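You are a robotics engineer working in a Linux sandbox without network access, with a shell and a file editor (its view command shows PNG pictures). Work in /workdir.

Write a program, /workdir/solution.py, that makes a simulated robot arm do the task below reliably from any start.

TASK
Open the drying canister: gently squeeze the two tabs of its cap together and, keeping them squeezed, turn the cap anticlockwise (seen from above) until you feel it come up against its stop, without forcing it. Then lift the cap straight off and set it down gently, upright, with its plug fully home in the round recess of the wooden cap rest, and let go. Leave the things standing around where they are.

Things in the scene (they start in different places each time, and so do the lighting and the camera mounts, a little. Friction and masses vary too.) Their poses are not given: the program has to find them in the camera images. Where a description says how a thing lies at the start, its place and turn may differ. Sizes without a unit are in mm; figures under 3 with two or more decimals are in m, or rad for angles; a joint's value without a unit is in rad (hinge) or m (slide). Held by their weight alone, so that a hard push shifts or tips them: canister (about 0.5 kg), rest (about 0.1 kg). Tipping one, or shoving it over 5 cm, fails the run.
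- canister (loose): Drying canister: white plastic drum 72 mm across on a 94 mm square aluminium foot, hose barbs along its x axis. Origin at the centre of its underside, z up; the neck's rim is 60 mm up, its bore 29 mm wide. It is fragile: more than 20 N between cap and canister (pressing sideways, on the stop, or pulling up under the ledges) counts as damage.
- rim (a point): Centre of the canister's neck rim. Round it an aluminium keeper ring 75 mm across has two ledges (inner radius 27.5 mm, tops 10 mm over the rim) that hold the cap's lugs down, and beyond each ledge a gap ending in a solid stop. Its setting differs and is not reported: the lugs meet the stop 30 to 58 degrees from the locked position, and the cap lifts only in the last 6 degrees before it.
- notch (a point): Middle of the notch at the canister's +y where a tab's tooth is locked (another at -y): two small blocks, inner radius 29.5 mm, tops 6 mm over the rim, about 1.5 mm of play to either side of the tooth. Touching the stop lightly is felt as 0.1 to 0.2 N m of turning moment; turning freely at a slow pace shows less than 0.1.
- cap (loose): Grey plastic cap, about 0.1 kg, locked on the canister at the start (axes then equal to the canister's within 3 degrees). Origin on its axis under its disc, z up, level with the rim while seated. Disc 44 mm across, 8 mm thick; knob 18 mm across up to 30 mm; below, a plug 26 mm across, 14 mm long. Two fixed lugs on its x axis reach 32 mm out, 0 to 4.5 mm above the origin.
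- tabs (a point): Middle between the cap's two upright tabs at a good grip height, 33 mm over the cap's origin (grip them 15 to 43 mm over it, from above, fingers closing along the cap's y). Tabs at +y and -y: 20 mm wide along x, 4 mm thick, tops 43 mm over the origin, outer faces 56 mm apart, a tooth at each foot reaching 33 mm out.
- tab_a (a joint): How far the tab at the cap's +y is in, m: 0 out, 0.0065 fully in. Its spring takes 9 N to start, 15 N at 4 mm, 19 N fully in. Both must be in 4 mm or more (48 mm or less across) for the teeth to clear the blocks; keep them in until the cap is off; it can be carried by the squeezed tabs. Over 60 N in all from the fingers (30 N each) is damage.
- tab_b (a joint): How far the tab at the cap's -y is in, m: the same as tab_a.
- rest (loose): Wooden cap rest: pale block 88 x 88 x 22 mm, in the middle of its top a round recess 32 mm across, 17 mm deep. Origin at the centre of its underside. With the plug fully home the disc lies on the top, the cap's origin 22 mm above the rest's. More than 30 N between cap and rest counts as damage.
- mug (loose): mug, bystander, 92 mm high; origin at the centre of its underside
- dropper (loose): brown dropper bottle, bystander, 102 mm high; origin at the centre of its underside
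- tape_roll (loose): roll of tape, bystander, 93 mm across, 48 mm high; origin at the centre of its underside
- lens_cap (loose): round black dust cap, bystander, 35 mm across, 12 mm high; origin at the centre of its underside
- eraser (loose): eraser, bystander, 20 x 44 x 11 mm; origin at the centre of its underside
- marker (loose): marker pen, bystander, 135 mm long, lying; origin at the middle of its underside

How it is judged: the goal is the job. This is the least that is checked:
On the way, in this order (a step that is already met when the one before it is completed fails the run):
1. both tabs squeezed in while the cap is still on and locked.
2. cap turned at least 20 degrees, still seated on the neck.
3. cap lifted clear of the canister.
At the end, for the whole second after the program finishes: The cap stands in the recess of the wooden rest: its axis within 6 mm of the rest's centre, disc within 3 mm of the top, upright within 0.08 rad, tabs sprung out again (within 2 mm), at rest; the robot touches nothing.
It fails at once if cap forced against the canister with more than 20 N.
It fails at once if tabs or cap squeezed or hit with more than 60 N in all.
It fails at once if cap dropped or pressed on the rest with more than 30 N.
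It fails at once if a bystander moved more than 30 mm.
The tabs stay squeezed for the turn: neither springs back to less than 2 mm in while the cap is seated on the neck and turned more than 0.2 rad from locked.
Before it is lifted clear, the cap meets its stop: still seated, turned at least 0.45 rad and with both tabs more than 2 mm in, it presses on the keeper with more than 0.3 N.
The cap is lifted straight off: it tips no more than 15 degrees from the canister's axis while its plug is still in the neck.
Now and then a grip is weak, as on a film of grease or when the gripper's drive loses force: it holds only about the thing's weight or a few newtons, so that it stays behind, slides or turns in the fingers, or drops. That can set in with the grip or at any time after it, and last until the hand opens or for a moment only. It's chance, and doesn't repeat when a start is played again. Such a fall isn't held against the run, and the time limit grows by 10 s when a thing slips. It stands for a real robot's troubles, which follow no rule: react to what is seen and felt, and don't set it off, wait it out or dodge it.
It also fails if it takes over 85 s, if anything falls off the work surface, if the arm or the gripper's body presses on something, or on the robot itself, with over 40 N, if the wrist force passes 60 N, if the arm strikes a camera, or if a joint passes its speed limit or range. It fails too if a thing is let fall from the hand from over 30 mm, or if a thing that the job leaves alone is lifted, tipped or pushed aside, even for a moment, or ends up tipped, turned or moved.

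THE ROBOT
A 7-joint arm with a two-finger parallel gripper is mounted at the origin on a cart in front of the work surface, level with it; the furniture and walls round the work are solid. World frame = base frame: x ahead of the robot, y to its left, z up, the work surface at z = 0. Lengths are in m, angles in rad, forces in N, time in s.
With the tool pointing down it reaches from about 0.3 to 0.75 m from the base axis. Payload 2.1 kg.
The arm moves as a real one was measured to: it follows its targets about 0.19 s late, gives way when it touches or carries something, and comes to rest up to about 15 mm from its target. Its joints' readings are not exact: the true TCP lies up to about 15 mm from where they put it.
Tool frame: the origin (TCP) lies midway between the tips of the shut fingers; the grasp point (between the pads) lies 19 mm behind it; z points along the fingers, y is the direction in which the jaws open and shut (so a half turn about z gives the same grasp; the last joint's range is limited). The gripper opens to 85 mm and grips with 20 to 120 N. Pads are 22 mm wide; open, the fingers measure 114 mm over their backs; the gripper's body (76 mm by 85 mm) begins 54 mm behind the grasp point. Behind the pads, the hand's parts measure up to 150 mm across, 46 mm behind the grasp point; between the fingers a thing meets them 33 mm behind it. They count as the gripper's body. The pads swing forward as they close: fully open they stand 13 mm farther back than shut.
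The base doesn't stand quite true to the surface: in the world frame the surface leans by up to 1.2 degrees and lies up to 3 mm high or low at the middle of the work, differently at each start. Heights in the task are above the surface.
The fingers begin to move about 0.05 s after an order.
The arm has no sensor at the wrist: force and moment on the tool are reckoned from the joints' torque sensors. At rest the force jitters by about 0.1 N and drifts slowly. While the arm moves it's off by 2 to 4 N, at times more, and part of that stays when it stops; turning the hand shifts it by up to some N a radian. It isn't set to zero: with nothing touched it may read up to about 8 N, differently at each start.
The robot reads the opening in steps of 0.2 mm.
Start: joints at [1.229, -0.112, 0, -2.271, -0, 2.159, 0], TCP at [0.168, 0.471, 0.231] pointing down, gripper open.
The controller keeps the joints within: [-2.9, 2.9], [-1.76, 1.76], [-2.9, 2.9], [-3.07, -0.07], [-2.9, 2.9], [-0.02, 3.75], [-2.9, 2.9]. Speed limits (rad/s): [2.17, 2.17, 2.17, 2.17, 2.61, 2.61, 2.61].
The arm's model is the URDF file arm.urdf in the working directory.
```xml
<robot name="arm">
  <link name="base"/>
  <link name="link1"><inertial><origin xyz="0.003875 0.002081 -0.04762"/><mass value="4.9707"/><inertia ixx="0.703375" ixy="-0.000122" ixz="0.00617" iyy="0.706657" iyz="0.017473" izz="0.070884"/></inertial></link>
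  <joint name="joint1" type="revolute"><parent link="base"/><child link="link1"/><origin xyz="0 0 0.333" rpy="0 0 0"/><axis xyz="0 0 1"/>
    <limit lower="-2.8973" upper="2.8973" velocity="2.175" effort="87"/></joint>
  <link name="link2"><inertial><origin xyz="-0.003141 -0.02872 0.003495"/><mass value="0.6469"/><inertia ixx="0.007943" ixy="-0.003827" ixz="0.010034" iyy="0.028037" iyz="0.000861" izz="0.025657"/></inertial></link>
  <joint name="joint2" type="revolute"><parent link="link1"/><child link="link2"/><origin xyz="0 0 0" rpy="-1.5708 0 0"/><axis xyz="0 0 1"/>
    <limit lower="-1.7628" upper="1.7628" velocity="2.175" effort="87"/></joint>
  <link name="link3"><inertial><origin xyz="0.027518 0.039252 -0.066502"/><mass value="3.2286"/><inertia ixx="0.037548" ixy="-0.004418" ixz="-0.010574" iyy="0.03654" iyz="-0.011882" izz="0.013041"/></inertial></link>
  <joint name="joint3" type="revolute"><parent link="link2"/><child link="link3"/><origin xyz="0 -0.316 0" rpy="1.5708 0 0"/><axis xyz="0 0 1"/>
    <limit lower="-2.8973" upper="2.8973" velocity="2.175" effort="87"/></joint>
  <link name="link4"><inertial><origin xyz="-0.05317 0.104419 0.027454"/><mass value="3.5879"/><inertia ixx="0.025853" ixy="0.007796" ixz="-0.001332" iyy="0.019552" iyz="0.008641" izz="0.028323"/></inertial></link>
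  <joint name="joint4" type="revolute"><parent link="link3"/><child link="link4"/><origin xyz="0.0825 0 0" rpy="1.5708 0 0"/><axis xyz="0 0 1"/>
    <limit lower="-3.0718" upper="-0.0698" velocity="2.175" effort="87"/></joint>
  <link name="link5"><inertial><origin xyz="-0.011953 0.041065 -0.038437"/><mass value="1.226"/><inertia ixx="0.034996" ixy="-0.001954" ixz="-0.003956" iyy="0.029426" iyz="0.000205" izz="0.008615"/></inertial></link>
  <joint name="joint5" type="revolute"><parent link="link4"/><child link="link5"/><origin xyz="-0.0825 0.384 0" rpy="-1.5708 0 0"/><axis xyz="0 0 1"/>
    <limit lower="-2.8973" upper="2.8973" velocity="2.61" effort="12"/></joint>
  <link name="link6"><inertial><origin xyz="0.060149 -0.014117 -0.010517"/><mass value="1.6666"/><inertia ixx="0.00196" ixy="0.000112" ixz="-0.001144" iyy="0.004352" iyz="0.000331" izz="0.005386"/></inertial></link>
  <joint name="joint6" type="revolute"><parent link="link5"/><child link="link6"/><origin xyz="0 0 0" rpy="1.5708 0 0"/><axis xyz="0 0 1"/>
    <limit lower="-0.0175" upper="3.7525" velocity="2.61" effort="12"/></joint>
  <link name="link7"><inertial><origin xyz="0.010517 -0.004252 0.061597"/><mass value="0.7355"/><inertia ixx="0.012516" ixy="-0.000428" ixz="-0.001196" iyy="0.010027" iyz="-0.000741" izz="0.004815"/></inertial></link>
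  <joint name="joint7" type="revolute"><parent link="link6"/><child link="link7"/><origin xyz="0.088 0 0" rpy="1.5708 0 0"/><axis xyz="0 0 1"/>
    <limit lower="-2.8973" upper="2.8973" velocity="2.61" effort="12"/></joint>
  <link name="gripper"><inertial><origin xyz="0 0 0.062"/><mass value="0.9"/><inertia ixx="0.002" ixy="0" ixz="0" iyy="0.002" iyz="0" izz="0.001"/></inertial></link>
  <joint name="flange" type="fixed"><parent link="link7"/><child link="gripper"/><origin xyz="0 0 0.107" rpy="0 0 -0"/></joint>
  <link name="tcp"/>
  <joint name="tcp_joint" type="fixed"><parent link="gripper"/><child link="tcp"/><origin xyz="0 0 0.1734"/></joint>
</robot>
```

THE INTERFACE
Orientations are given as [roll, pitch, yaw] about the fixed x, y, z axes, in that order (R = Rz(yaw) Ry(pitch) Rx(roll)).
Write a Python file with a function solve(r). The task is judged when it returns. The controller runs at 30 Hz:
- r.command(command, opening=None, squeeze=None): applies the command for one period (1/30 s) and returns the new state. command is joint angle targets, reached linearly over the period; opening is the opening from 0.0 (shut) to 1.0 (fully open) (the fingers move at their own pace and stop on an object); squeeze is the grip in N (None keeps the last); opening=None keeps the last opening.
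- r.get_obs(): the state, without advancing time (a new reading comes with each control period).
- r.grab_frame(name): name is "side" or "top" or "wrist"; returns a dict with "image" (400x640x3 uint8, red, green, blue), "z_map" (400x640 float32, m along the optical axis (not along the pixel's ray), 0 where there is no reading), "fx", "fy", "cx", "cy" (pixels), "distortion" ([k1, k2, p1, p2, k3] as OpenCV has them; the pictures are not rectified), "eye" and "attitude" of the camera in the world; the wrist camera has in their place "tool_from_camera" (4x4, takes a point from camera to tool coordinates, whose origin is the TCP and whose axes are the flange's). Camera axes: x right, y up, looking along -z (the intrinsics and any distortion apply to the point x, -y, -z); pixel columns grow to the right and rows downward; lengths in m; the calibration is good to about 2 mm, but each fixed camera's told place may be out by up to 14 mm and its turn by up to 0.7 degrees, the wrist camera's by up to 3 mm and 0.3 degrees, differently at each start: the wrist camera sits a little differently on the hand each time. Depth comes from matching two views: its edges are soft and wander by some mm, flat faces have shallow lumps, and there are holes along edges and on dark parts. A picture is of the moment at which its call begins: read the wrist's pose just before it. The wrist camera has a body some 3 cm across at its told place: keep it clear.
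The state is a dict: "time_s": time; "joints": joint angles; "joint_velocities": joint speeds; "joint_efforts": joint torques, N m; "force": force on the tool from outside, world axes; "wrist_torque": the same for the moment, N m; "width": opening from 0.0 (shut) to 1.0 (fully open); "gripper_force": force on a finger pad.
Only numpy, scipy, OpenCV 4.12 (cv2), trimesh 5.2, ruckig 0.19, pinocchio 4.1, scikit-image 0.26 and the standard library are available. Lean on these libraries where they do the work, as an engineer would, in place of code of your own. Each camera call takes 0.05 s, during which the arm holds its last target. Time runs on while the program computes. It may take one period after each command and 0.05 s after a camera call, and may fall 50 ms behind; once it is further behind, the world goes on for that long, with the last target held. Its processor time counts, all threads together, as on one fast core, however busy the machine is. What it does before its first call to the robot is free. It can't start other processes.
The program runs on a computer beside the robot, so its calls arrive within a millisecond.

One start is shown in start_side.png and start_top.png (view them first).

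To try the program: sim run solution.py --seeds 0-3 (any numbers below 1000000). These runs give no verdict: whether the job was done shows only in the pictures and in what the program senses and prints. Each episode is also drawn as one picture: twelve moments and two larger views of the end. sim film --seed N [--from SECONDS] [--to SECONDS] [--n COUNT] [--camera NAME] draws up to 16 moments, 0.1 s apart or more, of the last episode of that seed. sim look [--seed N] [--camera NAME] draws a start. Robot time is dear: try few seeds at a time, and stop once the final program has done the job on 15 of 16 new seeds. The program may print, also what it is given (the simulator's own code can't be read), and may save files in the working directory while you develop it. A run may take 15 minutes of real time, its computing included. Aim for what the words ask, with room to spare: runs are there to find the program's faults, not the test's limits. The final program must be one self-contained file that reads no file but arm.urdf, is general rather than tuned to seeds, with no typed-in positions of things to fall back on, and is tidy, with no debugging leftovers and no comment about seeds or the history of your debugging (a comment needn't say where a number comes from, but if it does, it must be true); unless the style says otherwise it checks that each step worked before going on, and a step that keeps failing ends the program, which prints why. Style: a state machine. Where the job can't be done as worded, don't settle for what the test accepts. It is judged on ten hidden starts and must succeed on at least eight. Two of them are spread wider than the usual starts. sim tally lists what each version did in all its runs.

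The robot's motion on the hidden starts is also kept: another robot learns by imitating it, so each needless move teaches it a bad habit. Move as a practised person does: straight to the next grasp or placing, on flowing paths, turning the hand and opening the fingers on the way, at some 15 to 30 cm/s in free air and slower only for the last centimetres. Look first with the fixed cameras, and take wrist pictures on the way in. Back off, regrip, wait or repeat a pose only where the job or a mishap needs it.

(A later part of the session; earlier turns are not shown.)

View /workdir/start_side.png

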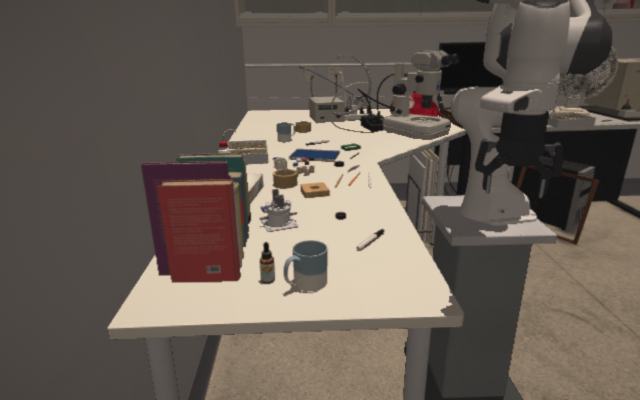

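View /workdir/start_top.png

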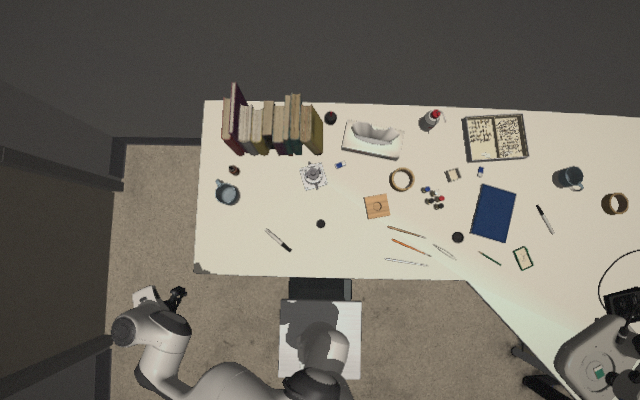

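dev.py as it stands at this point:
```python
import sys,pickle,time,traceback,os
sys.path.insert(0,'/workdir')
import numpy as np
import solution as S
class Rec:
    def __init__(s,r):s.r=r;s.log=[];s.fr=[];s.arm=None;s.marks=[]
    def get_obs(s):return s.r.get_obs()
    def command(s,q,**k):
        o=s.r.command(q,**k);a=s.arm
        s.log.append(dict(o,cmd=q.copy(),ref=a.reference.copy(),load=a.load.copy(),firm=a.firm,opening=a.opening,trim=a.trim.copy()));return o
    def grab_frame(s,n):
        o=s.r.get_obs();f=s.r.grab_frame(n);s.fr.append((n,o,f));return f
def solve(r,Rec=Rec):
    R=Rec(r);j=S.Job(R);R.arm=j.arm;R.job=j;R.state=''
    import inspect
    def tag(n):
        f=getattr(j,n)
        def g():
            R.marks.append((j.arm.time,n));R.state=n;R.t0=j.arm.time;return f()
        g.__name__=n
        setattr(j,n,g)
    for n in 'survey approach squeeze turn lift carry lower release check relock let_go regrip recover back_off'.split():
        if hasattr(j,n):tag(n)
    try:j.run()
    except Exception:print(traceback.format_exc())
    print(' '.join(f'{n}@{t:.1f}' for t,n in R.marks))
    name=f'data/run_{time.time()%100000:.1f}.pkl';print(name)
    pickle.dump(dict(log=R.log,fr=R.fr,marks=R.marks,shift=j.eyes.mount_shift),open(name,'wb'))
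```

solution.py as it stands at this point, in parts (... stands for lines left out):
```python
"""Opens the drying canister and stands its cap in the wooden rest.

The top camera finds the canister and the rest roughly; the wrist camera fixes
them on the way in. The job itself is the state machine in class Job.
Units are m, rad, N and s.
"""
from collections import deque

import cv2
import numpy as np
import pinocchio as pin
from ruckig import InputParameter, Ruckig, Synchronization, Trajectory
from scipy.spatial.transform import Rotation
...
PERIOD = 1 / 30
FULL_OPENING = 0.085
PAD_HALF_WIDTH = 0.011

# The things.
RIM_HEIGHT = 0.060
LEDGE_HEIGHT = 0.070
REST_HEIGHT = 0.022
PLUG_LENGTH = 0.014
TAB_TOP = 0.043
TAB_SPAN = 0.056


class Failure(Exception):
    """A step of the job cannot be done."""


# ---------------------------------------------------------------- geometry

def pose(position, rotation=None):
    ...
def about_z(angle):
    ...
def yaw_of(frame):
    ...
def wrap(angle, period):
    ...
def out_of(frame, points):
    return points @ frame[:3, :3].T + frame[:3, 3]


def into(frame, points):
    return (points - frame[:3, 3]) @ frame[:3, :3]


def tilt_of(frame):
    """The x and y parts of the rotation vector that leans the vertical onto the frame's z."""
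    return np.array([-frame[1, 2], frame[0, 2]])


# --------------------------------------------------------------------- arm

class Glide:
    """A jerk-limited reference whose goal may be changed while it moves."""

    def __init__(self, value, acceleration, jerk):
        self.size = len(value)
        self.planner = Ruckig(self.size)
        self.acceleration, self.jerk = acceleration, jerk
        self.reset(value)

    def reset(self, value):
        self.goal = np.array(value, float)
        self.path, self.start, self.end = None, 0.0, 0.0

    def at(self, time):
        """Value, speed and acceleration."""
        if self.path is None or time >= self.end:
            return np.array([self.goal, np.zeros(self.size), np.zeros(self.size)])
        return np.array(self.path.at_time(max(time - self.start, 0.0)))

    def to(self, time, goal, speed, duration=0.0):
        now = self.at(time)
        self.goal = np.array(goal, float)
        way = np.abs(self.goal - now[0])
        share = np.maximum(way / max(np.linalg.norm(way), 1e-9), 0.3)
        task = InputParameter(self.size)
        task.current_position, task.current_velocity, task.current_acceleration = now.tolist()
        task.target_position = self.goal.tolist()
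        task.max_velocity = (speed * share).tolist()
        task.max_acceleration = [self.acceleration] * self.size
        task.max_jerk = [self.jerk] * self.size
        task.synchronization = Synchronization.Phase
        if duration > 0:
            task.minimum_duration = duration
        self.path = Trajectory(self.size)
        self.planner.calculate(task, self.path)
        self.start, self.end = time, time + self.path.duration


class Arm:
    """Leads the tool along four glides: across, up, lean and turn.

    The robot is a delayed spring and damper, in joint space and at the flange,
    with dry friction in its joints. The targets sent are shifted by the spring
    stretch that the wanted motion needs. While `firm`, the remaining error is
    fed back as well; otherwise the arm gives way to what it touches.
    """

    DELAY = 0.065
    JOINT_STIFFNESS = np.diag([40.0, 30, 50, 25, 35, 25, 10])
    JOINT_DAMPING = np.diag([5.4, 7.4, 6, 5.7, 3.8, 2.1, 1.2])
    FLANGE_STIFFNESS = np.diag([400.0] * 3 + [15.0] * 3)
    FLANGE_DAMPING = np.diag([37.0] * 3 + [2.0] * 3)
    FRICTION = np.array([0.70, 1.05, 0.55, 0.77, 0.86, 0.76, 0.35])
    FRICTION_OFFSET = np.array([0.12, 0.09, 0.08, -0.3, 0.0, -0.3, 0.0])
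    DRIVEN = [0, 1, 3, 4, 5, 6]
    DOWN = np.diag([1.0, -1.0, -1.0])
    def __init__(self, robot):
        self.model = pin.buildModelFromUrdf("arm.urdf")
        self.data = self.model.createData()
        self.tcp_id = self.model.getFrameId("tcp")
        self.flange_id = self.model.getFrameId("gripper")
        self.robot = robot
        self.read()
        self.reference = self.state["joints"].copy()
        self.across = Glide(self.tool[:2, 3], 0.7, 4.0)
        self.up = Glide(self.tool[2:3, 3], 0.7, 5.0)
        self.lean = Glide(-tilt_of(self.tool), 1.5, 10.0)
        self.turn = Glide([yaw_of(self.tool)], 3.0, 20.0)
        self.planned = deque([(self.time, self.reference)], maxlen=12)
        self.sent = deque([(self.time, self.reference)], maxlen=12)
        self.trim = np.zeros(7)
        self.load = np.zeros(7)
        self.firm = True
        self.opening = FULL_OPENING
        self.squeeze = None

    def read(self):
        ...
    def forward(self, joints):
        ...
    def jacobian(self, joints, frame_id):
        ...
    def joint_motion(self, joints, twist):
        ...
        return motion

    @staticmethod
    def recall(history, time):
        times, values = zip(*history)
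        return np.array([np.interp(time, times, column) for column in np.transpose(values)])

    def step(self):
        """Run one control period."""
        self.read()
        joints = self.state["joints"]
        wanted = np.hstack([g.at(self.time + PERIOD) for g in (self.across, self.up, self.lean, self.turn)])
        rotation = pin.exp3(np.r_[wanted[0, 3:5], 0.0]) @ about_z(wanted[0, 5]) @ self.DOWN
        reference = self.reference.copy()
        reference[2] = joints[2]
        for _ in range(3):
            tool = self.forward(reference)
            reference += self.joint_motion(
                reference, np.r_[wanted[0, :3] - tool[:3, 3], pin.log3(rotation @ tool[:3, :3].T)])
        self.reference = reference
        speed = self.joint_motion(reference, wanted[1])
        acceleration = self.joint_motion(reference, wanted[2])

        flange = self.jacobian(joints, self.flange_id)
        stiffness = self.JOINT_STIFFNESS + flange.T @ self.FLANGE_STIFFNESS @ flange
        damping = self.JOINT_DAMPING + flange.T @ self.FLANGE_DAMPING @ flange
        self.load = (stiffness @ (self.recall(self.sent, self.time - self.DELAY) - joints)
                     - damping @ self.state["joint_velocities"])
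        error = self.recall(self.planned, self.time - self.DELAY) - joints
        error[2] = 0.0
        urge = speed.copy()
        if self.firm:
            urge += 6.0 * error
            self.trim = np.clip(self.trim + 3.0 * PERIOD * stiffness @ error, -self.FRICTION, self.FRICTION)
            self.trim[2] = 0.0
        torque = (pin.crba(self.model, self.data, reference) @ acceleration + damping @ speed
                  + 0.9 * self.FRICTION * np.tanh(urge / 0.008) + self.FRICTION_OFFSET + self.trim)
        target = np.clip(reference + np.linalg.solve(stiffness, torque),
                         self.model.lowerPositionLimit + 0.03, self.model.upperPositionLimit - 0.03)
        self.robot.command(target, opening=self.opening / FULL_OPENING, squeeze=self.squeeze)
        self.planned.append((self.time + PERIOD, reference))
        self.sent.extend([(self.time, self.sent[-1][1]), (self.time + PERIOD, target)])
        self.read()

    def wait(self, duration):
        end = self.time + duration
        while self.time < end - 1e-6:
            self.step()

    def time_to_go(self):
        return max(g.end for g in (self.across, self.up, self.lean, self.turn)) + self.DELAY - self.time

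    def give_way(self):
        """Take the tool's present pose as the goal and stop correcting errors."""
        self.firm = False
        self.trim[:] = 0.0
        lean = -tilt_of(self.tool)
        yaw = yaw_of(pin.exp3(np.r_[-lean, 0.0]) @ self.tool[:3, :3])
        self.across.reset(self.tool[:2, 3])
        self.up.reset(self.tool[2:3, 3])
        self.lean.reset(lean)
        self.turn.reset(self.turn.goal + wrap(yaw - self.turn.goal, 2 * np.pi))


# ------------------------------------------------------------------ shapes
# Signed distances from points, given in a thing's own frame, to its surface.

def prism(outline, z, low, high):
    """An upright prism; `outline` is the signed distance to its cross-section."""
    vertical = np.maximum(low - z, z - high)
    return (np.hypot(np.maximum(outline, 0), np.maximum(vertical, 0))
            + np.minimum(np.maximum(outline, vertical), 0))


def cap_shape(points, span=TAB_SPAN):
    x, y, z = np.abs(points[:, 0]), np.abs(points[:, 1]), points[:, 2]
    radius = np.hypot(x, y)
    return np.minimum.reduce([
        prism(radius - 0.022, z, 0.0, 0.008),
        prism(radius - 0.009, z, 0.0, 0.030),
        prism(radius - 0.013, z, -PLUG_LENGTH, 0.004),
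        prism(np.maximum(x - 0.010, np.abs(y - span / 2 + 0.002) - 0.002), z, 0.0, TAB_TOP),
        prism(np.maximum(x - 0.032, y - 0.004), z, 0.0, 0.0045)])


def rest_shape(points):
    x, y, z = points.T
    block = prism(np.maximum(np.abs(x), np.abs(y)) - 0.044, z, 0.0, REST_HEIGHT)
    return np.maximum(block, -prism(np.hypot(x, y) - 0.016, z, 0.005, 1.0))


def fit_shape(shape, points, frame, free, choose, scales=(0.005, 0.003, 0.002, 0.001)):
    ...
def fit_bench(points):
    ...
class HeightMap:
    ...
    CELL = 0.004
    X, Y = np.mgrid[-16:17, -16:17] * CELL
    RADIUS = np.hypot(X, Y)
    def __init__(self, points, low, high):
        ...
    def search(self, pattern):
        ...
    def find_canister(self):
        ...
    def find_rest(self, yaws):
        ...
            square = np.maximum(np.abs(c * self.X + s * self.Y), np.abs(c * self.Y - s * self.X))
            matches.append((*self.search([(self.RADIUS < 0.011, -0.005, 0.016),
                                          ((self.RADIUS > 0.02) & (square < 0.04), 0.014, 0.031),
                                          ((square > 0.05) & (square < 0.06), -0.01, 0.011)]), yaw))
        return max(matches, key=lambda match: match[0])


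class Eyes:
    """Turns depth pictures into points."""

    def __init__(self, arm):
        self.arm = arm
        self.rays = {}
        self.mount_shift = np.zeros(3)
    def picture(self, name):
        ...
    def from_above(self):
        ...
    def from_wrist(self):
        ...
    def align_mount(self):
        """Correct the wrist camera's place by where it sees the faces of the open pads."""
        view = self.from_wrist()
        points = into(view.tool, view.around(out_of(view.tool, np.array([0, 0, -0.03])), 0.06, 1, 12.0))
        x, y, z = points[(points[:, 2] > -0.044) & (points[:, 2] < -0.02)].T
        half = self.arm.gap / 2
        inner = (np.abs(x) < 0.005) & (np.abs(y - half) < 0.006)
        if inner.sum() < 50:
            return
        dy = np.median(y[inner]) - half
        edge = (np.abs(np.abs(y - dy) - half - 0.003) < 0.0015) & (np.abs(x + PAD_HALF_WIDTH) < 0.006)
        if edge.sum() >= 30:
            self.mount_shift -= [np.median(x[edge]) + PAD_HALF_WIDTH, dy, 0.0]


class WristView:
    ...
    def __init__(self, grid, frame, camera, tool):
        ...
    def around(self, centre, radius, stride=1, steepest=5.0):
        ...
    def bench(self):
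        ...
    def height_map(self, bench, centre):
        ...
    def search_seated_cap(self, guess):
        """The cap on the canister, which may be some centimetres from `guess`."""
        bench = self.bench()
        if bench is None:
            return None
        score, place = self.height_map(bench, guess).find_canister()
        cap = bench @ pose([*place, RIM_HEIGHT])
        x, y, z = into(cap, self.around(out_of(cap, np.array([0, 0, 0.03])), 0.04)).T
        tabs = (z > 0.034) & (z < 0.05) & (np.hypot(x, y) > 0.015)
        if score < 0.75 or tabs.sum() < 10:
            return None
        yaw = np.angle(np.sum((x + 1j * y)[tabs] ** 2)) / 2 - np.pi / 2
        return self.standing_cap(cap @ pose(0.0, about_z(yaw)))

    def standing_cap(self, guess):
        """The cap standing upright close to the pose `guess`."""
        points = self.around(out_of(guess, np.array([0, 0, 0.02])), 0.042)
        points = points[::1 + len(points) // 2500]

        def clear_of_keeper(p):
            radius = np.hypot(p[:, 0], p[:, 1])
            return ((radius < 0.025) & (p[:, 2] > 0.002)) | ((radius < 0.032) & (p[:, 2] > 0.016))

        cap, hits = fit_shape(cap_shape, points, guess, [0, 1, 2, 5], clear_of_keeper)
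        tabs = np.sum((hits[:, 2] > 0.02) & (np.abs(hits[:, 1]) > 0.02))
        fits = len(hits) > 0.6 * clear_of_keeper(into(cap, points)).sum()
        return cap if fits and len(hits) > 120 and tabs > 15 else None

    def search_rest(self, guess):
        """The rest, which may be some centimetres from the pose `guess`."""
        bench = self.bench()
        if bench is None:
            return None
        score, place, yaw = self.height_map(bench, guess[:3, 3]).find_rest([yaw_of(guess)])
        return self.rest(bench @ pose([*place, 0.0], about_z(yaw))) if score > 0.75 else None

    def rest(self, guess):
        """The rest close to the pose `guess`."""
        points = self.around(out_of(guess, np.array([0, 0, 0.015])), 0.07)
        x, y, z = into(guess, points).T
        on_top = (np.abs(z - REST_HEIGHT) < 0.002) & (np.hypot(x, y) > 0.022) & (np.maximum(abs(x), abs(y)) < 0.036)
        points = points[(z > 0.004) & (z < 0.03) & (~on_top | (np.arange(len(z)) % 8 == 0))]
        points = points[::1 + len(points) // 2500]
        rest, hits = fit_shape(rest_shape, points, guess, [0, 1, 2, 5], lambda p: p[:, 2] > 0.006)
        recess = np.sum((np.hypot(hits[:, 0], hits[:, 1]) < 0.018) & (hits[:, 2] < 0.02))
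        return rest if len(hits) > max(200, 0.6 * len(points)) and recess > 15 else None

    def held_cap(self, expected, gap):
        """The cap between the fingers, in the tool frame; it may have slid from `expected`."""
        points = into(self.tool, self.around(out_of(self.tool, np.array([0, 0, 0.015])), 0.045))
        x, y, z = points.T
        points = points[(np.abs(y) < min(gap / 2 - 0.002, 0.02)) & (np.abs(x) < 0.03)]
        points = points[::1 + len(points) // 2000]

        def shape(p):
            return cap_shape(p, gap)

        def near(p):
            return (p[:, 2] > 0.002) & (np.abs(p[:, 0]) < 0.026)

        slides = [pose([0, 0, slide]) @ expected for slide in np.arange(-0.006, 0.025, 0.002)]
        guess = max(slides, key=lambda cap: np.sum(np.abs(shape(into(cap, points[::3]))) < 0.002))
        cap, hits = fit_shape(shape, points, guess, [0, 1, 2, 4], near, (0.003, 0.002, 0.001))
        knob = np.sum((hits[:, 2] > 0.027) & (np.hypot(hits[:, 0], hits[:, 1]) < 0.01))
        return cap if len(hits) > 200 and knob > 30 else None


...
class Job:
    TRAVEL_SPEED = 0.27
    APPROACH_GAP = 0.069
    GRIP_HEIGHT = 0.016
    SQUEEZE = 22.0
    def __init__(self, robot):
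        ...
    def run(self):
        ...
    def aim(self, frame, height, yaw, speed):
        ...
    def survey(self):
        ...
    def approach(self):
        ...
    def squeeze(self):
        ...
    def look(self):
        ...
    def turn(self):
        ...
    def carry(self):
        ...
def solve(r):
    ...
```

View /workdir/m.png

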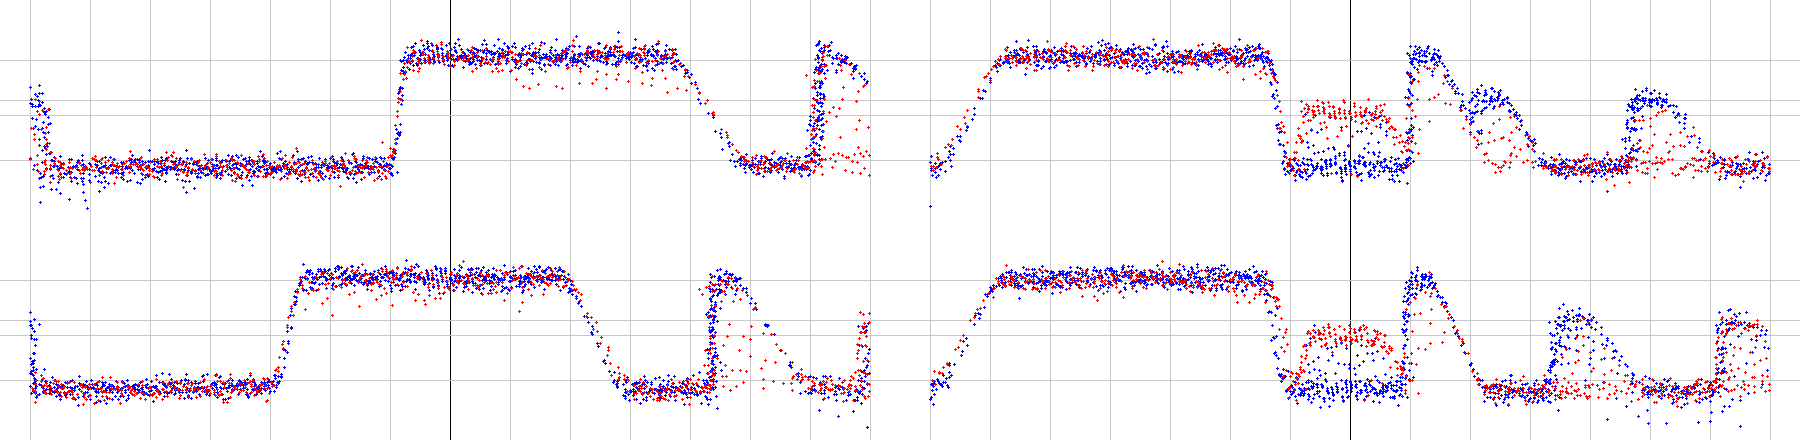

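```bash
cd /workdir; python - <<'E'
s=open('part1.py').read()
a=s.index('def tilt_of');b=s.index('# --------------------------------------------------------------------- arm')
s=s[:a]+'''def lean_and_yaw(rotation):
    """Splits a rotation into a turn about the vertical, then a lean (x, y of a rotation vector)."""
    x, y, z = rotation[:3, 2]
    lean = np.array([-y, x]) / np.sinc(np.arctan2(np.hypot(x, y), z) / np.pi)
    return lean, yaw_of(pin.exp3(np.r_[-lean, 0.0]) @ rotation[:3, :3])


def leaning(lean, yaw):
    return pin.exp3(np.r_[lean, 0.0]) @ about_z(yaw)


def on_axis(frame, height):
    return frame[:3, 3] + height * frame[:3, 2]


'''+s[b:]
s=s.replace('''    """Leads the tool along four glides: across, up, lean and turn.

''','''    """Leads the tool along four glides: the `place` it points at, how far it stands `back`
    from there along its own axis, its `lean` from the vertical and its `turn`.

''')
a=s.index('        self.across = Glide');b=s.index('        self.planned = ')
s=s[:a]+'''        lean, yaw = lean_and_yaw(self.tool[:3, :3] @ self.DOWN)
        self.place = Glide(self.tool[:3, 3], 0.7, 4.0)
        self.back = Glide([0.0], 0.7, 5.0)
        self.lean = Glide(lean, 1.5, 10.0)
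        self.turn = Glide([yaw], 3.0, 20.0)
        self.glides = (self.place, self.back, self.lean, self.turn)
'''+s[b:]
s=s.replace("        self.firm = True\n","        self.payload = 0.0\n        self.firm = True\n")
a=s.index('    def step(self):');b=s.index('        flange = self.jacobian')
s=s[:a]+'''    def wanted(self, time):
        """The tool's planned pose, twist and rate of twist."""
        place, back, lean, turn = (glide.at(time) for glide in self.glides)
        rotation = leaning(lean[0], turn[0, 0])
        axis = rotation[:, 2]
        linear = place + back * axis
        angular = lean[1:] @ pin.Jexp3(np.r_[lean[0], 0.0])[:2] + turn[1:] * axis
        linear[1:] += back[0] * np.cross(angular, axis)
        return pose(linear[0], rotation @ self.DOWN), *np.hstack([linear[1:], angular])

    def step(self):
        """Run one control period."""
        self.read()
        joints = self.state["joints"]
        wanted, twist, twist_rate = self.wanted(self.time + PERIOD)
        reference = self.reference.copy()
        reference[2] = joints[2]
        for _ in range(3):
            tool = self.forward(reference)
            reference += self.joint_motion(
                reference, np.r_[(wanted - tool)[:3, 3], pin.log3(wanted[:3, :3] @ tool[:3, :3].T)])
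        self.reference = reference
        speed = self.joint_motion(reference, twist)
        acceleration = self.joint_motion(reference, twist_rate)

'''+s[b:]
s=s.replace("+ self.FRICTION_OFFSET + self.trim)","+ self.FRICTION_OFFSET\n                  + self.payload * flange[2] + self.trim)")
a=s.index('    def time_to_go')
s=s[:a]+'''    def time_to_go(self):
        return max(glide.end for glide in self.glides) + self.DELAY - self.time

    def finish(self):
        self.wait(self.time_to_go())

    def lag(self):
        """How far the tool is behind its plan, along the way it points."""
        planned = self.forward(self.recall(self.planned, self.time - self.DELAY))
        return (planned - self.tool)[:3, 3] @ self.tool[:3, 2]

    def head_for(self, point, lean, yaw, speed):
        """Glide straight to `point`, leaning and turning on the way."""
        self.turn.to(self.time, [yaw], 1.4)
        self.lean.to(self.time, lean, 0.7)
        self.place.to(self.time, point, speed, max(self.turn.end, self.lean.end) - self.time)
        duration = self.place.end - self.time
        self.lean.to(self.time, lean, 0.7, duration)
        self.turn.to(self.time, [yaw], 1.4, 0.85 * duration)

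    def stand_back(self, distance, speed, duration=0.0):
        self.back.to(self.time, [distance], speed, duration)

    def yaw(self):
        """The tool's measured turn, counted on from the planned one."""
        planned = self.turn.at(self.time)[0, 0]
        return planned + wrap(lean_and_yaw(self.tool[:3, :3] @ self.DOWN)[1] - planned, 2 * np.pi)

    def give_way(self):
        """Take the tool's present pose as the goal and stop correcting errors."""
        self.firm = False
        self.trim[:] = 0.0
        self.turn.reset([self.yaw()])
        self.lean.reset(lean_and_yaw(self.tool[:3, :3] @ self.DOWN)[0])
        self.place.reset(self.tool[:3, 3])
        self.back.reset([0.0])

'''
s=s.replace('''TAB_SPAN = 0.056
''','''TAB_SPAN = 0.056
CAP_WEIGHT = 1.0
''')
open('part1.py','w').write(s)

s=open('part2.py').read()
a=s.index('class Eyes')
s=s[:a]+'''class Survey:
    """The top camera's rough plan of the bench: the cap, the rest and all that stands up."""

    LOW, HIGH = np.array([0.25, -0.55]), np.array([0.85, 0.55])
    # Balls (x, y, z, radius) in the tool frame round the camera, the knuckles and the wrist.
    HAND = np.array([[-0.074, -0.019, -0.143, 0.03], [0, 0.045, -0.065, 0.025],
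                     [0, -0.045, -0.065, 0.025], [0, 0, -0.17, 0.045]])

    def __init__(self, points):
        points = points[np.all((points[:, :2] > self.LOW) & (points[:, :2] < self.HIGH), axis=1)]
        bench = fit_bench(points[::5])
        if bench is None:
            raise Failure("the top camera does not see the bench")
        points = into(bench, points)
        heights = HeightMap(points, self.LOW, self.HIGH)
        canister_score, canister = heights.find_canister()
        rest_score, rest, rest_yaw = heights.find_rest(np.radians(np.arange(-45, 45, 15)))
        if min(canister_score, rest_score) < 0.75:
            raise Failure("the top camera does not see both the canister and the rest")

        spokes = (points[:, :2] - canister) @ [1, 1j]
        spokes -= spokes[(np.abs(spokes) < 0.045) & (points[:, 2] > 0.045)].mean()
        ring = (np.abs(spokes) > 0.017) & (np.abs(spokes) < 0.033)
        tab_heights = np.clip(points[ring, 2] - 0.075, 0, 0.03)
        cap_yaw = np.angle(-np.sum(np.sign(spokes[ring]) ** 2 * tab_heights)) / 2
        self.cap = pose([*canister, RIM_HEIGHT], about_z(cap_yaw))
        self.rest = pose([*rest, 0.0], about_z(rest_yaw))
        points[np.abs(spokes) < 0.048, 2] = LEDGE_HEIGHT
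        self.obstacles = points[points[:, 2] > 0.012]

    def anchor(self, cap):
        """Shift and lean the plan so that its cap is where the wrist camera found it."""
        rotation = leaning(lean_and_yaw(cap)[0], 0.0)
        change = pose(cap[:3, 3] - rotation @ self.cap[:3, 3], rotation)
        self.cap, self.rest = change @ self.cap, change @ self.rest
        self.obstacles = out_of(change, self.obstacles)

    def room(self, points, yaws):
        """The least space round the upright hand with its tip at these points and yaws."""
        tall = self.obstacles[self.obstacles[:, 2] > np.min(points, axis=0)[2] + 0.02][::3]
        room = 1.0
        for point, yaw in zip(points, yaws):
            balls = out_of(pose(point, about_z(yaw) @ Arm.DOWN), self.HAND[:, :3])
            offsets = balls[:, None] - tall
            offsets[..., 2] = np.maximum(offsets[..., 2], 0)
            room = np.min(np.linalg.norm(offsets, axis=2) - self.HAND[:, 3:], initial=room)
        return room

    def rise_needed(self, start, end):
        """How far above the line from start to end the cap's plug clears all under it."""
        way = (end - start)[:2]
        share = np.clip((self.obstacles - start)[:, :2] @ way / max(way @ way, 1e-6), 0, 1)
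        offsets = self.obstacles - start - share[:, None] * (end - start)
        under = np.hypot(offsets[:, 0], offsets[:, 1]) < 0.045
        return np.max(offsets[under, 2], initial=0.0) + PLUG_LENGTH


'''+s[a:]
a=s.index('    def rest(self, guess)');b=s.index('    def held_cap')
s=s[:a]+'''    def rest(self, guess):
        """The rest close to the pose `guess`."""
        points = self.around(on_axis(guess, 0.015), 0.07)
        x, y, z = into(guess, points).T
        plain = (np.abs(z - REST_HEIGHT) < 0.002) & (np.hypot(x, y) > 0.022) & (np.maximum(abs(x), abs(y)) < 0.036)
        points = points[(z > 0.004) & (z < 0.026) & (~plain | (np.arange(len(z)) % 8 == 0))]
        points = points[::1 + len(points) // 2500]
        rest, hits = fit_shape(rest_shape, points, guess, [0, 1, 2, 5], lambda p: p[:, 2] > 0.006)
        edges = np.sum(np.abs(hits[:, :2]) > 0.042, axis=0)
        return rest if len(hits) > max(200, 0.6 * len(points)) and edges.min() > 20 else None

'''+s[b:]
s=s.replace("out_of(cap, np.array([0, 0, 0.03]))","on_axis(cap, 0.03)").replace("out_of(guess, np.array([0, 0, 0.02]))","on_axis(guess, 0.02)").replace("out_of(self.tool, np.array([0, 0, 0.015]))","on_axis(self.tool, 0.015)").replace("out_of(view.tool, np.array([0, 0, -0.03]))","on_axis(view.tool, -0.03)")
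s+='''    def turn_left(self, cap):
        """How far the seated cap has yet to turn to its stop, judged by the keeper's outline."""
        x, y, z = into(cap, self.around(on_axis(cap, 0.005), 0.04)).T
        radius, bearing = np.hypot(x, y), np.degrees(np.arctan2(y, x))
        ring = (radius > 0.030) & (radius < 0.036) & (z > -0.003) & (z < 0.013)
        ring &= (x * into(cap, self.camera[:3, 3])[0] > 0) & (np.abs(wrap(bearing, 180)) < 72)
        turns = np.arange(-8, 70, 0.5)
        ahead = wrap(bearing[ring] - turns[:, None], 180)
        tall = ((ahead > -62) & (ahead < -14)) | ((ahead > 7) & (ahead < 12.5))
        agreement = np.sum(tall == (z[ring] > 0.008), axis=1)
        if ring.sum() < 200 or agreement.max() < 0.85 * ring.sum():
            return None
        return np.radians(turns[agreement.argmax()])

'''
open('part2.py','w').write(s)
E
cat > part3.py <<'E'

# --------------------------------------------------------------------- job

class Job:
    """The state machine. Each state is a method that returns the next one.

    survey > approach > squeeze > turn > lift > carry > lower > release > check;
    relock, let_go and recover are entered only after a mishap.
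    """

    TRAVEL_SPEED = 0.27
    OPEN_GAP = 0.069
    SHUT_GAP = 0.034         # ordered; the tabs stop the fingers well before it
    EMPTY_GAP = 0.037        # narrower than this, the tabs are not between the fingers
    SQUEEZED_GAP = 0.046
    SQUEEZE = 22.0
    GRIP_HEIGHT = 0.015      # of the TCP over the cap's origin
    PAD_SWING = 0.0033       # the pads advance this far while they press the tabs in
    FINGER_SPEED = 0.05
    FEELING_SPEED = 0.16
    STOP_MOMENT = 0.022      # rise in the turning moment that marks the stop
    MAX_VISITS = 5

    def __init__(self, robot):
        self.arm = Arm(robot)
        self.eyes = Eyes(self.arm)
        self.plan = None         # the top camera's survey
        self.cap = None          # in the world, when last seen
        self.held = None         # the cap in the tool frame
        self.seat = None         # the cap as first found, locked on the canister
        self.rest = None
        self.locked_yaw = None
        self.free_moment = Arm.FRICTION[6] + 0.015
        self.on_canister = True

    def run(self):
        visits = Counter()
        state = self.survey
        while state is not None:
            name = state.__name__
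            visits[name] += 1
            if visits[name] > self.MAX_VISITS:
                raise Failure(f"'{name}' has been tried {self.MAX_VISITS} times")
            state = state()

    # ---- helpers

    def note(self, text):
        print(f"{self.arm.time:5.1f} s  {text}")

    def squeezed(self):
        return self.EMPTY_GAP < self.arm.gap < self.SQUEEZED_GAP

    def watch_cap(self):
        """Take a wrist picture and update the held cap. Returns it, and whether the cap is there."""
        view = self.eyes.from_wrist()
        held = view.held_cap(self.held, self.arm.gap)
        if held is not None:
            self.held, self.cap = held, view.tool @ held
        self.arm.read()
        return view, held is not None

    def move_fingers(self, gap):
        """Open or close gently, moving the hand so that the swinging pads do not drag the cap."""
        arm = self.arm
        swing = self.PAD_SWING if gap < arm.opening else -self.PAD_SWING
        while arm.opening != gap:
            arm.opening += np.clip(gap - arm.opening, -self.FINGER_SPEED * PERIOD, self.FINGER_SPEED * PERIOD)
            if swing and arm.gap - 0.005 < arm.opening and 0.039 < arm.opening < TAB_SPAN + 0.001:
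                arm.give_way()
                arm.stand_back(swing, 0.02, 0.014 / self.FINGER_SPEED)
                swing = 0.0
            arm.step()
        arm.wait(0.1)

    def roomiest(self, yaws, room):
        """The first yaw that leaves the hand enough room, or else the best."""
        return max(yaws, key=lambda yaw: min(room(yaw), 0.02))

    def grip_yaw(self):
        """Of the two ways to hold the cap, one that leaves room and joint range for the turn."""
        point = on_axis(self.cap, self.GRIP_HEIGHT)
        yaw = wrap(yaw_of(self.cap), np.pi)
        middle = np.arctan2(point[1], point[0]) - 0.55
        yaws = [y for y in (yaw, yaw - np.pi, yaw + np.pi) if abs(y - middle) < 2.2]
        return self.roomiest(yaws, lambda y: self.plan.room([point] * 4, np.linspace(y, y + 1.05, 4)))

    # ---- states

    def survey(self):
        self.plan = Survey(self.eyes.from_above())
        self.eyes.align_mount()
        self.cap = self.plan.cap
        return self.approach

    def approach(self):
        """Glide to the cap, correcting the aim from wrist pictures, and enter along its axis."""
        arm = self.arm
        first = self.seat is None
        yaw = self.grip_yaw() if first else arm.yaw()
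        arm.read()
        arm.firm, arm.opening = True, self.OPEN_GAP

        def aim(trust):
            nonlocal yaw
            lean, cap_yaw = lean_and_yaw(self.cap)
            yaw += trust * wrap(cap_yaw - yaw, np.pi)
            arm.head_for(on_axis(self.cap, self.GRIP_HEIGHT - self.PAD_SWING), lean, yaw, self.TRAVEL_SPEED)

        aim(1.0)
        if first:
            arm.stand_back(0.065, 0.1, 0.7 * arm.time_to_go())
        deadline = arm.time + arm.time_to_go() + 4.0
        fixes, next_look, entering = 0, 0.0, False
        while not entering or arm.time_to_go() > 0.1:
            arm.step()
            x, y, height = into(self.cap, arm.tool[:3, 3])
            if np.hypot(x, y) < 0.19 and height > 0.03 and arm.time >= next_look:
                view = self.eyes.from_wrist()
                cap = view.search_seated_cap(self.cap[:3, 3]) if first else view.cap(self.cap)
                arm.read()
                next_look = arm.time + 0.25
                if cap is not None:
                    self.cap, fixes = cap, fixes + 1
                    aim(1.0 if fixes == 1 else 0.6)
                    if not entering:
                        arm.stand_back(0.036, 0.1, arm.place.end - arm.time + 0.25)
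            elif not entering and fixes > 1 and np.hypot(x, y) < 0.003 and abs(arm.yaw() - yaw) < 0.06:
                entering = True
                arm.stand_back(0.0, 0.08)
            if entering and arm.lag() > 0.006:
                self.note("the fingers met something on the way in")
                return self.let_go
            if arm.time > deadline:
                raise Failure("the wrist camera cannot fix the cap's place")
        if first:
            self.seat, self.locked_yaw = self.cap, yaw
            self.plan.anchor(self.cap)
            self.rest = self.plan.rest
        return self.squeeze

    def squeeze(self):
        arm = self.arm
        arm.squeeze = self.SQUEEZE
        self.move_fingers(self.SHUT_GAP)
        arm.give_way()
        if not self.squeezed():
            self.note(f"the tabs did not go in (fingers {1000 * arm.gap:.0f} mm apart)")
            return self.let_go
        self.held = pose([0, 0, self.GRIP_HEIGHT], Arm.DOWN)
        return self.turn if self.on_canister else self.lift

    def turn(self):
        """Turn briskly while the stop is seen to be far off, then slowly until it is felt.

        The moment is taken from the last joint's lag, which is much steadier than the
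        wrist's reading. The canister turns along under less than 0.1 N m.
        """
        arm = self.arm
        view, _ = self.watch_cap()
        left = view.turn_left(self.cap)
        if left is None:
            earliest, latest = self.locked_yaw + np.radians([25, 63])
        else:
            earliest, latest = arm.yaw() + left + np.radians([-4, 5])
        slow_from = earliest - 0.16
        if arm.yaw() < slow_from - 0.05:
            arm.turn.to(arm.time, [latest], 0.5)
            while arm.turn.at(arm.time)[0, 0] < slow_from - 0.04 and self.squeezed():
                arm.step()
                if -arm.load[6] > self.free_moment + 0.35:
                    self.note("the cap jammed before its stop")
                    return self.relock

        arm.turn.to(arm.time, [latest], self.FEELING_SPEED)
        steady_from, moments, felt = arm.time + 0.4, [], False
        while not felt and arm.time_to_go() > 0 and self.squeezed():
            arm.step()
            if arm.time > steady_from:
                moments.append(-arm.load[6])
                if arm.yaw() < earliest and len(moments) > 5:
                    self.free_moment = np.median(moments[-15:])
                elif len(moments) > 3:
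                    felt = np.median(moments[-4:]) > self.free_moment + self.STOP_MOMENT
        arm.give_way()
        if not self.squeezed():
            self.note("the grip gave way while turning")
            return self.let_go

        self.note(f"stop {'felt' if felt else 'not felt'} at {np.degrees(arm.yaw() - self.locked_yaw):.0f} degrees")
        arm.turn.to(arm.time, [arm.yaw() - 0.015], 0.2)
        arm.wait(0.2)
        view, _ = self.watch_cap()
        print('left before',None if left is None else np.degrees(left),'after',view.turn_left(self.cap) and np.degrees(view.turn_left(self.cap)),'free',self.free_moment,np.round(moments[-8:]-self.free_moment,3),self.held[:3,3])
        left = view.turn_left(self.cap)
        at_stop = felt if left is None else left < np.radians(4.0)
        return self.lift if at_stop else self.turn

    def lift(self):
        """Draw the cap straight up, watching that it comes along and the canister does not."""
        arm = self.arm
        start, grip = self.cap, self.held[2, 3]
        clear = PLUG_LENGTH + (LEDGE_HEIGHT - RIM_HEIGHT if self.on_canister else 0.005) + 0.004
        arm.give_way()
        arm.payload = CAP_WEIGHT
        arm.stand_back(clear + 0.02, 0.035)
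        rise, free = 0.0, False
        while rise < clear:
            arm.wait(0.1)
            _, seen = self.watch_cap()
            slid = self.held[2, 3] - grip
            rise = into(start, on_axis(arm.tool, self.held[2, 3]))[2]
            caught = -arm.lag() > 0.006
            lost = arm.gap < self.EMPTY_GAP or (not seen and arm.time_to_go() < 0)
            if caught or lost or (slid > 0.004 and rise < 0.004) or slid > 0.012 or arm.time_to_go() < -0.5:
                self.note("the cap is caught" if caught else "the cap slid in the fingers")
                return self.put_back(start)
            if not free and rise > 0.008:
                free = True
                arm.stand_back(clear + 0.02, 0.08)
        self.on_canister = False
        return self.carry

    def put_back(self, start):
        """Undo a failed lift, and choose how to go on."""
        arm = self.arm
        arm.payload = 0.0
        if arm.gap > self.EMPTY_GAP:
            arm.stand_back(0.0, 0.04)
            while arm.time_to_go() > 0 and arm.lag() < 0.003:
                arm.step()
        self.cap = start
        return self.relock if self.on_canister and self.squeezed() else self.let_go

    def relock(self):
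        """Turn the cap back, as its tabs may only be let out in the locked position."""
        arm = self.arm
        arm.give_way()
        arm.turn.to(arm.time, [self.locked_yaw + 0.02], 0.5)
        arm.finish()
        self.cap = arm.tool @ self.held
        return self.let_go

    def let_go(self):
        """Open the hand and draw back far enough to see the cap for a new grip."""
        arm = self.arm
        arm.give_way()
        arm.payload = 0.0
        self.move_fingers(self.OPEN_GAP)
        arm.stand_back(0.04, 0.12)
        arm.finish()
        cap = self.eyes.from_wrist().cap(self.cap)
        if cap is None:
            return self.recover
        self.cap = cap
        return self.approach

    def aim_at_rest(self, yaw):
        """Head for the place where the held cap stands home in the rest."""
        lean, _ = lean_and_yaw(self.rest)
        point = on_axis(self.rest, REST_HEIGHT) - leaning(lean, yaw) @ Arm.DOWN @ self.held[:3, 3]
        self.arm.head_for(point, lean, yaw, self.TRAVEL_SPEED)

    def carry(self):
        """Bring the cap over the recess, watching both, and start down as they line up."""
        arm = self.arm
        arm.firm = True
        start, end = arm.place.goal, on_axis(self.rest, REST_HEIGHT + self.held[2, 3])
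        drop = np.array([0, 0, self.held[2, 3]])
        height = max(self.plan.rise_needed(start - drop, end - drop) + 0.012, 0.04)
        now = arm.turn.goal[0]
        yaws = [y for y in now + np.array([0, -0.4, 0.4, -0.8, 0.8, -1.2, 1.2]) if y == now or abs(y) < 2.0]
        yaw = self.roomiest(yaws, lambda y: self.plan.room(np.linspace(start, end, 5)[2:], np.linspace(now, y, 5)[2:]))
        arm.stand_back(height, 0.15)
        while arm.back.at(arm.time)[0, 0] < height - 0.015:
            arm.step()
        self.aim_at_rest(yaw)
        deadline = arm.time + arm.time_to_go() + 4.0
        fixes, misses, next_look = 0, 0, arm.time + 0.3
        while True:
            arm.step()
            off = np.linalg.norm(into(self.rest, out_of(arm.tool, self.held[:3, 3]))[:2])
            if arm.time >= next_look:
                view, seen = self.watch_cap()
                misses = 0 if seen else misses + 1
                rest = None
                if off < 0.16:
                    rest = view.rest(self.rest) if fixes else view.search_rest(self.rest)
                arm.read()
                next_look = arm.time + 0.25
                if rest is not None:
                    self.rest, fixes = rest, fixes + 1
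                    self.aim_at_rest(yaw)
            if arm.gap < self.EMPTY_GAP or misses > 2:
                self.note("the cap has dropped")
                return self.recover
            if fixes > 1 and off < 0.012:
                return self.lower
            if arm.time > deadline:
                raise Failure("the wrist camera cannot fix the rest's place")

    def lower(self):
        """Lower the plug into the recess until the disc is felt to land."""
        arm = self.arm
        yaw = arm.turn.goal[0]
        arm.stand_back(PLUG_LENGTH + 0.004, 0.06)
        deadline = arm.time + 5.0
        entering, slow, next_look = False, False, arm.time + 0.15
        while not (slow and arm.time_to_go() < 0) and not (entering and arm.lag() > 0.002):
            arm.step()
            x, y, z = into(self.rest, out_of(arm.tool, self.held[:3, 3]))
            height = z - REST_HEIGHT
            if not entering and arm.time >= next_look:
                view, _ = self.watch_cap()
                rest = view.rest(self.rest)
                arm.read()
                next_look = arm.time + 0.2
                if rest is not None:
                    rest[:3, 3] = (rest[:3, 3] + self.rest[:3, 3]) / 2
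                    self.rest = rest
                self.aim_at_rest(yaw)
            elif not entering and height < PLUG_LENGTH + 0.01 and np.hypot(x, y) < 0.0015:
                entering = True
                arm.stand_back(-0.004, 0.035)
            if entering and not slow and height < 0.008:
                slow = True
                arm.stand_back(-0.004, 0.015)
            if arm.gap < self.EMPTY_GAP:
                self.note("the cap has dropped")
                return self.recover
            if arm.time > deadline:
                raise Failure("the cap cannot be lined up with the recess")
        arm.give_way()
        arm.payload = 0.0
        self.watch_cap()
        height = into(self.rest, self.cap[:3, 3])[2] - REST_HEIGHT
        print('landed',into(self.rest, self.cap[:3, 3]),self.held[:3,3],lean_and_yaw(self.cap)[0]-lean_and_yaw(self.rest)[0])
        if height > 0.004:
            self.note(f"the cap landed {1000 * height:.0f} mm high")
            arm.payload = CAP_WEIGHT
            return self.carry
        return self.release

    def release(self):
        self.move_fingers(self.OPEN_GAP - 0.004)
        self.arm.stand_back(0.055, 0.16)
        self.arm.finish()
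        return self.check

    def check(self):
        view = self.eyes.from_wrist()
        cap, rest = view.cap(self.cap), view.rest(self.rest)
        if cap is None:
            return self.recover
        self.cap = cap
        self.rest = self.rest if rest is None else rest
        x, y, z = into(self.rest, cap[:3, 3])
        print('final',rest is not None,x,y,z,np.arccos(cap[:3, 2] @ self.rest[:3, 2]))
        if np.hypot(x, y) < 0.006 and abs(z - REST_HEIGHT) < 0.003:
            self.note("done: the cap stands in the rest")
            return None
        self.note("the cap is not home")
        return self.approach

    def recover(self):
        self.arm.stand_back(0.12, 0.16)
        self.arm.place.to(self.arm.time, self.arm.tool[:3,3], .2)
        self.arm.finish()
        self.eyes.from_wrist()
        raise Failure("the cap is lost")


def solve(r):
    try:
        Job(r).run()
    except Failure as failure:
        print(f"Stopped: {failure}.")
E
sed -i 's/from collections import deque/from collections import Counter, deque/' part1.py
python - <<'E'
s=open('/workdir/part2.py').read()
s=s.replace("self.standing_cap(cap @ pose(0.0, about_z(yaw)))","self.cap(cap @ pose(0.0, about_z(yaw)), upright=True)")
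s=s.replace('''def standing_cap(self, guess):
        """The cap standing upright close to the pose `guess`."""''','''def cap(self, guess, upright=False):
        """The cap close to the pose `guess`; if `upright`, it keeps the lean of `guess`."""''')
s=s.replace("        cap, hits = fit_shape(cap_shape, points, guess, [0, 1, 2, 5], clear_of_keeper)","        free = [0, 1, 2, 5] if upright else [0, 1, 2, 3, 4, 5]\n        cap, hits = fit_shape(cap_shape, points, guess, free, clear_of_keeper)")
open('/workdir/part2.py','w').write(s)
E
cat part1.py part2.py part3.py > solution.py; sim run dev.py --seeds 2-5
```

```text
seed 2: ran (14.17 s, 0.12 s of it while the program computed)
  peaks (forces smoothed over 0.04 s; joint_speed as a share of its limit): {'wrist_N': 4.4, 'joint_speed': 0.31}
  printed:
      7.0 s  stop felt at 43 degrees
    left before 44.0 after 0.5 free 0.3610590184430995 [ 0.004  0.001  0.004 -0.007  0.002  0.025  0.023  0.032] [-0.00086543  0.0001983   0.01438893]
    landed [1.94763039e-04 7.97543092e-05 2.14719988e-02] [-7.48429644e-04  5.80273725e-05  1.44964310e-02] [-0.00382748  0.01621211]
    final True 0.00019018699216818332 5.729423816162241e-05 0.02179147798914281 0.0034548277508815927
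     12.8 s  done: the cap stands in the rest
    survey@0.0 approach@0.2 squeeze@3.3 turn@4.1 lift@7.3 carry@8.2 lower@9.5 release@11.3 check@12.8
    data/run_22407.4.pkl
seed 3: ran (14.78 s, 0.18 s of it while the program computed)
  peaks (forces smoothed over 0.04 s; joint_speed as a share of its limit): {'wrist_N': 4.46, 'joint_speed': 0.28}
  printed:
      7.5 s  stop felt at 41 degrees
    left before 42.0 after 0.5 free 0.364060267509693 [-0.003  0.001 -0.    -0.     0.005  0.015  0.034  0.042] [-0.0003597   0.00038948  0.0138762 ]
    landed [ 0.00051282 -0.00027501  0.02132752] [-0.00041957  0.00024115  0.01384346] [-0.01139096  0.01049416]
    final True 0.0006292818854159179 -0.0007369229505099097 0.021733324094587583 0.004797013376943553
     13.4 s  done: the cap stands in the rest
    survey@0.0 approach@0.2 squeeze@3.9 turn@4.7 lift@7.8 carry@8.7 lower@10.0 release@11.8 check@13.4
    data/run_22403.1.pkl
seed 4: ran (15.15 s, 0.12 s of it while the program computed)
  peaks (forces smoothed over 0.04 s; joint_speed as a share of its limit): {'wrist_N': 3.87, 'joint_speed': 0.26}
  printed:
      7.8 s  stop felt at 42 degrees
    left before 41.5 after 0.5 free 0.3647033797250898 [-0.     0.004  0.004  0.01   0.011  0.015  0.036  0.037] [-0.0010741   0.00027693  0.01420126]
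    landed [-0.00014053  0.00045447  0.0212983 ] [-0.00101924  0.00023098  0.01419038] [-0.0029472   0.01355778]
    final True 8.639786667185775e-05 0.0008964858232233383 0.021816378306844828 0.008930637121586016
     13.8 s  done: the cap stands in the rest
    survey@0.0 approach@0.2 squeeze@4.1 turn@5.0 lift@8.1 carry@9.0 lower@10.5 release@12.3 check@13.8
    data/run_22406.6.pkl
seed 5: ran (14.73 s, 0.12 s of it while the program computed)
  peaks (forces smoothed over 0.04 s; joint_speed as a share of its limit): {'wrist_N': 3.66, 'joint_speed': 0.29}
  printed:
      6.8 s  stop felt at 42 degrees
    left before 43.5 after 1.0 free 0.3583719870706529 [ 0.008  0.    -0.002 -0.005  0.01   0.023  0.031  0.029] [-0.00137547  0.0002235   0.01319163]
    landed [2.78445887e-04 1.84098925e-05 2.15766130e-02] [-0.00130163  0.00019062  0.01310104] [-0.00428803  0.00742033]
    final True 0.0004812243754926193 0.0012173032690059708 0.021788836673351495 0.016339839407001372
     13.4 s  done: the cap stands in the rest
    survey@0.0 approach@0.2 squeeze@3.2 turn@4.0 lift@7.0 carry@7.9 lower@10.1 release@11.8 check@13.4
    data/run_22406.4.pkl
seed 2 drawn, picture: /workdir/pics/film_34_2.png
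seed 3 drawn, picture: /workdir/pics/film_34_3.png
seed 4 drawn, picture: /workdir/pics/film_34_4.png
seed 5 drawn, picture: /workdir/pics/film_34_5.png
4 run
```

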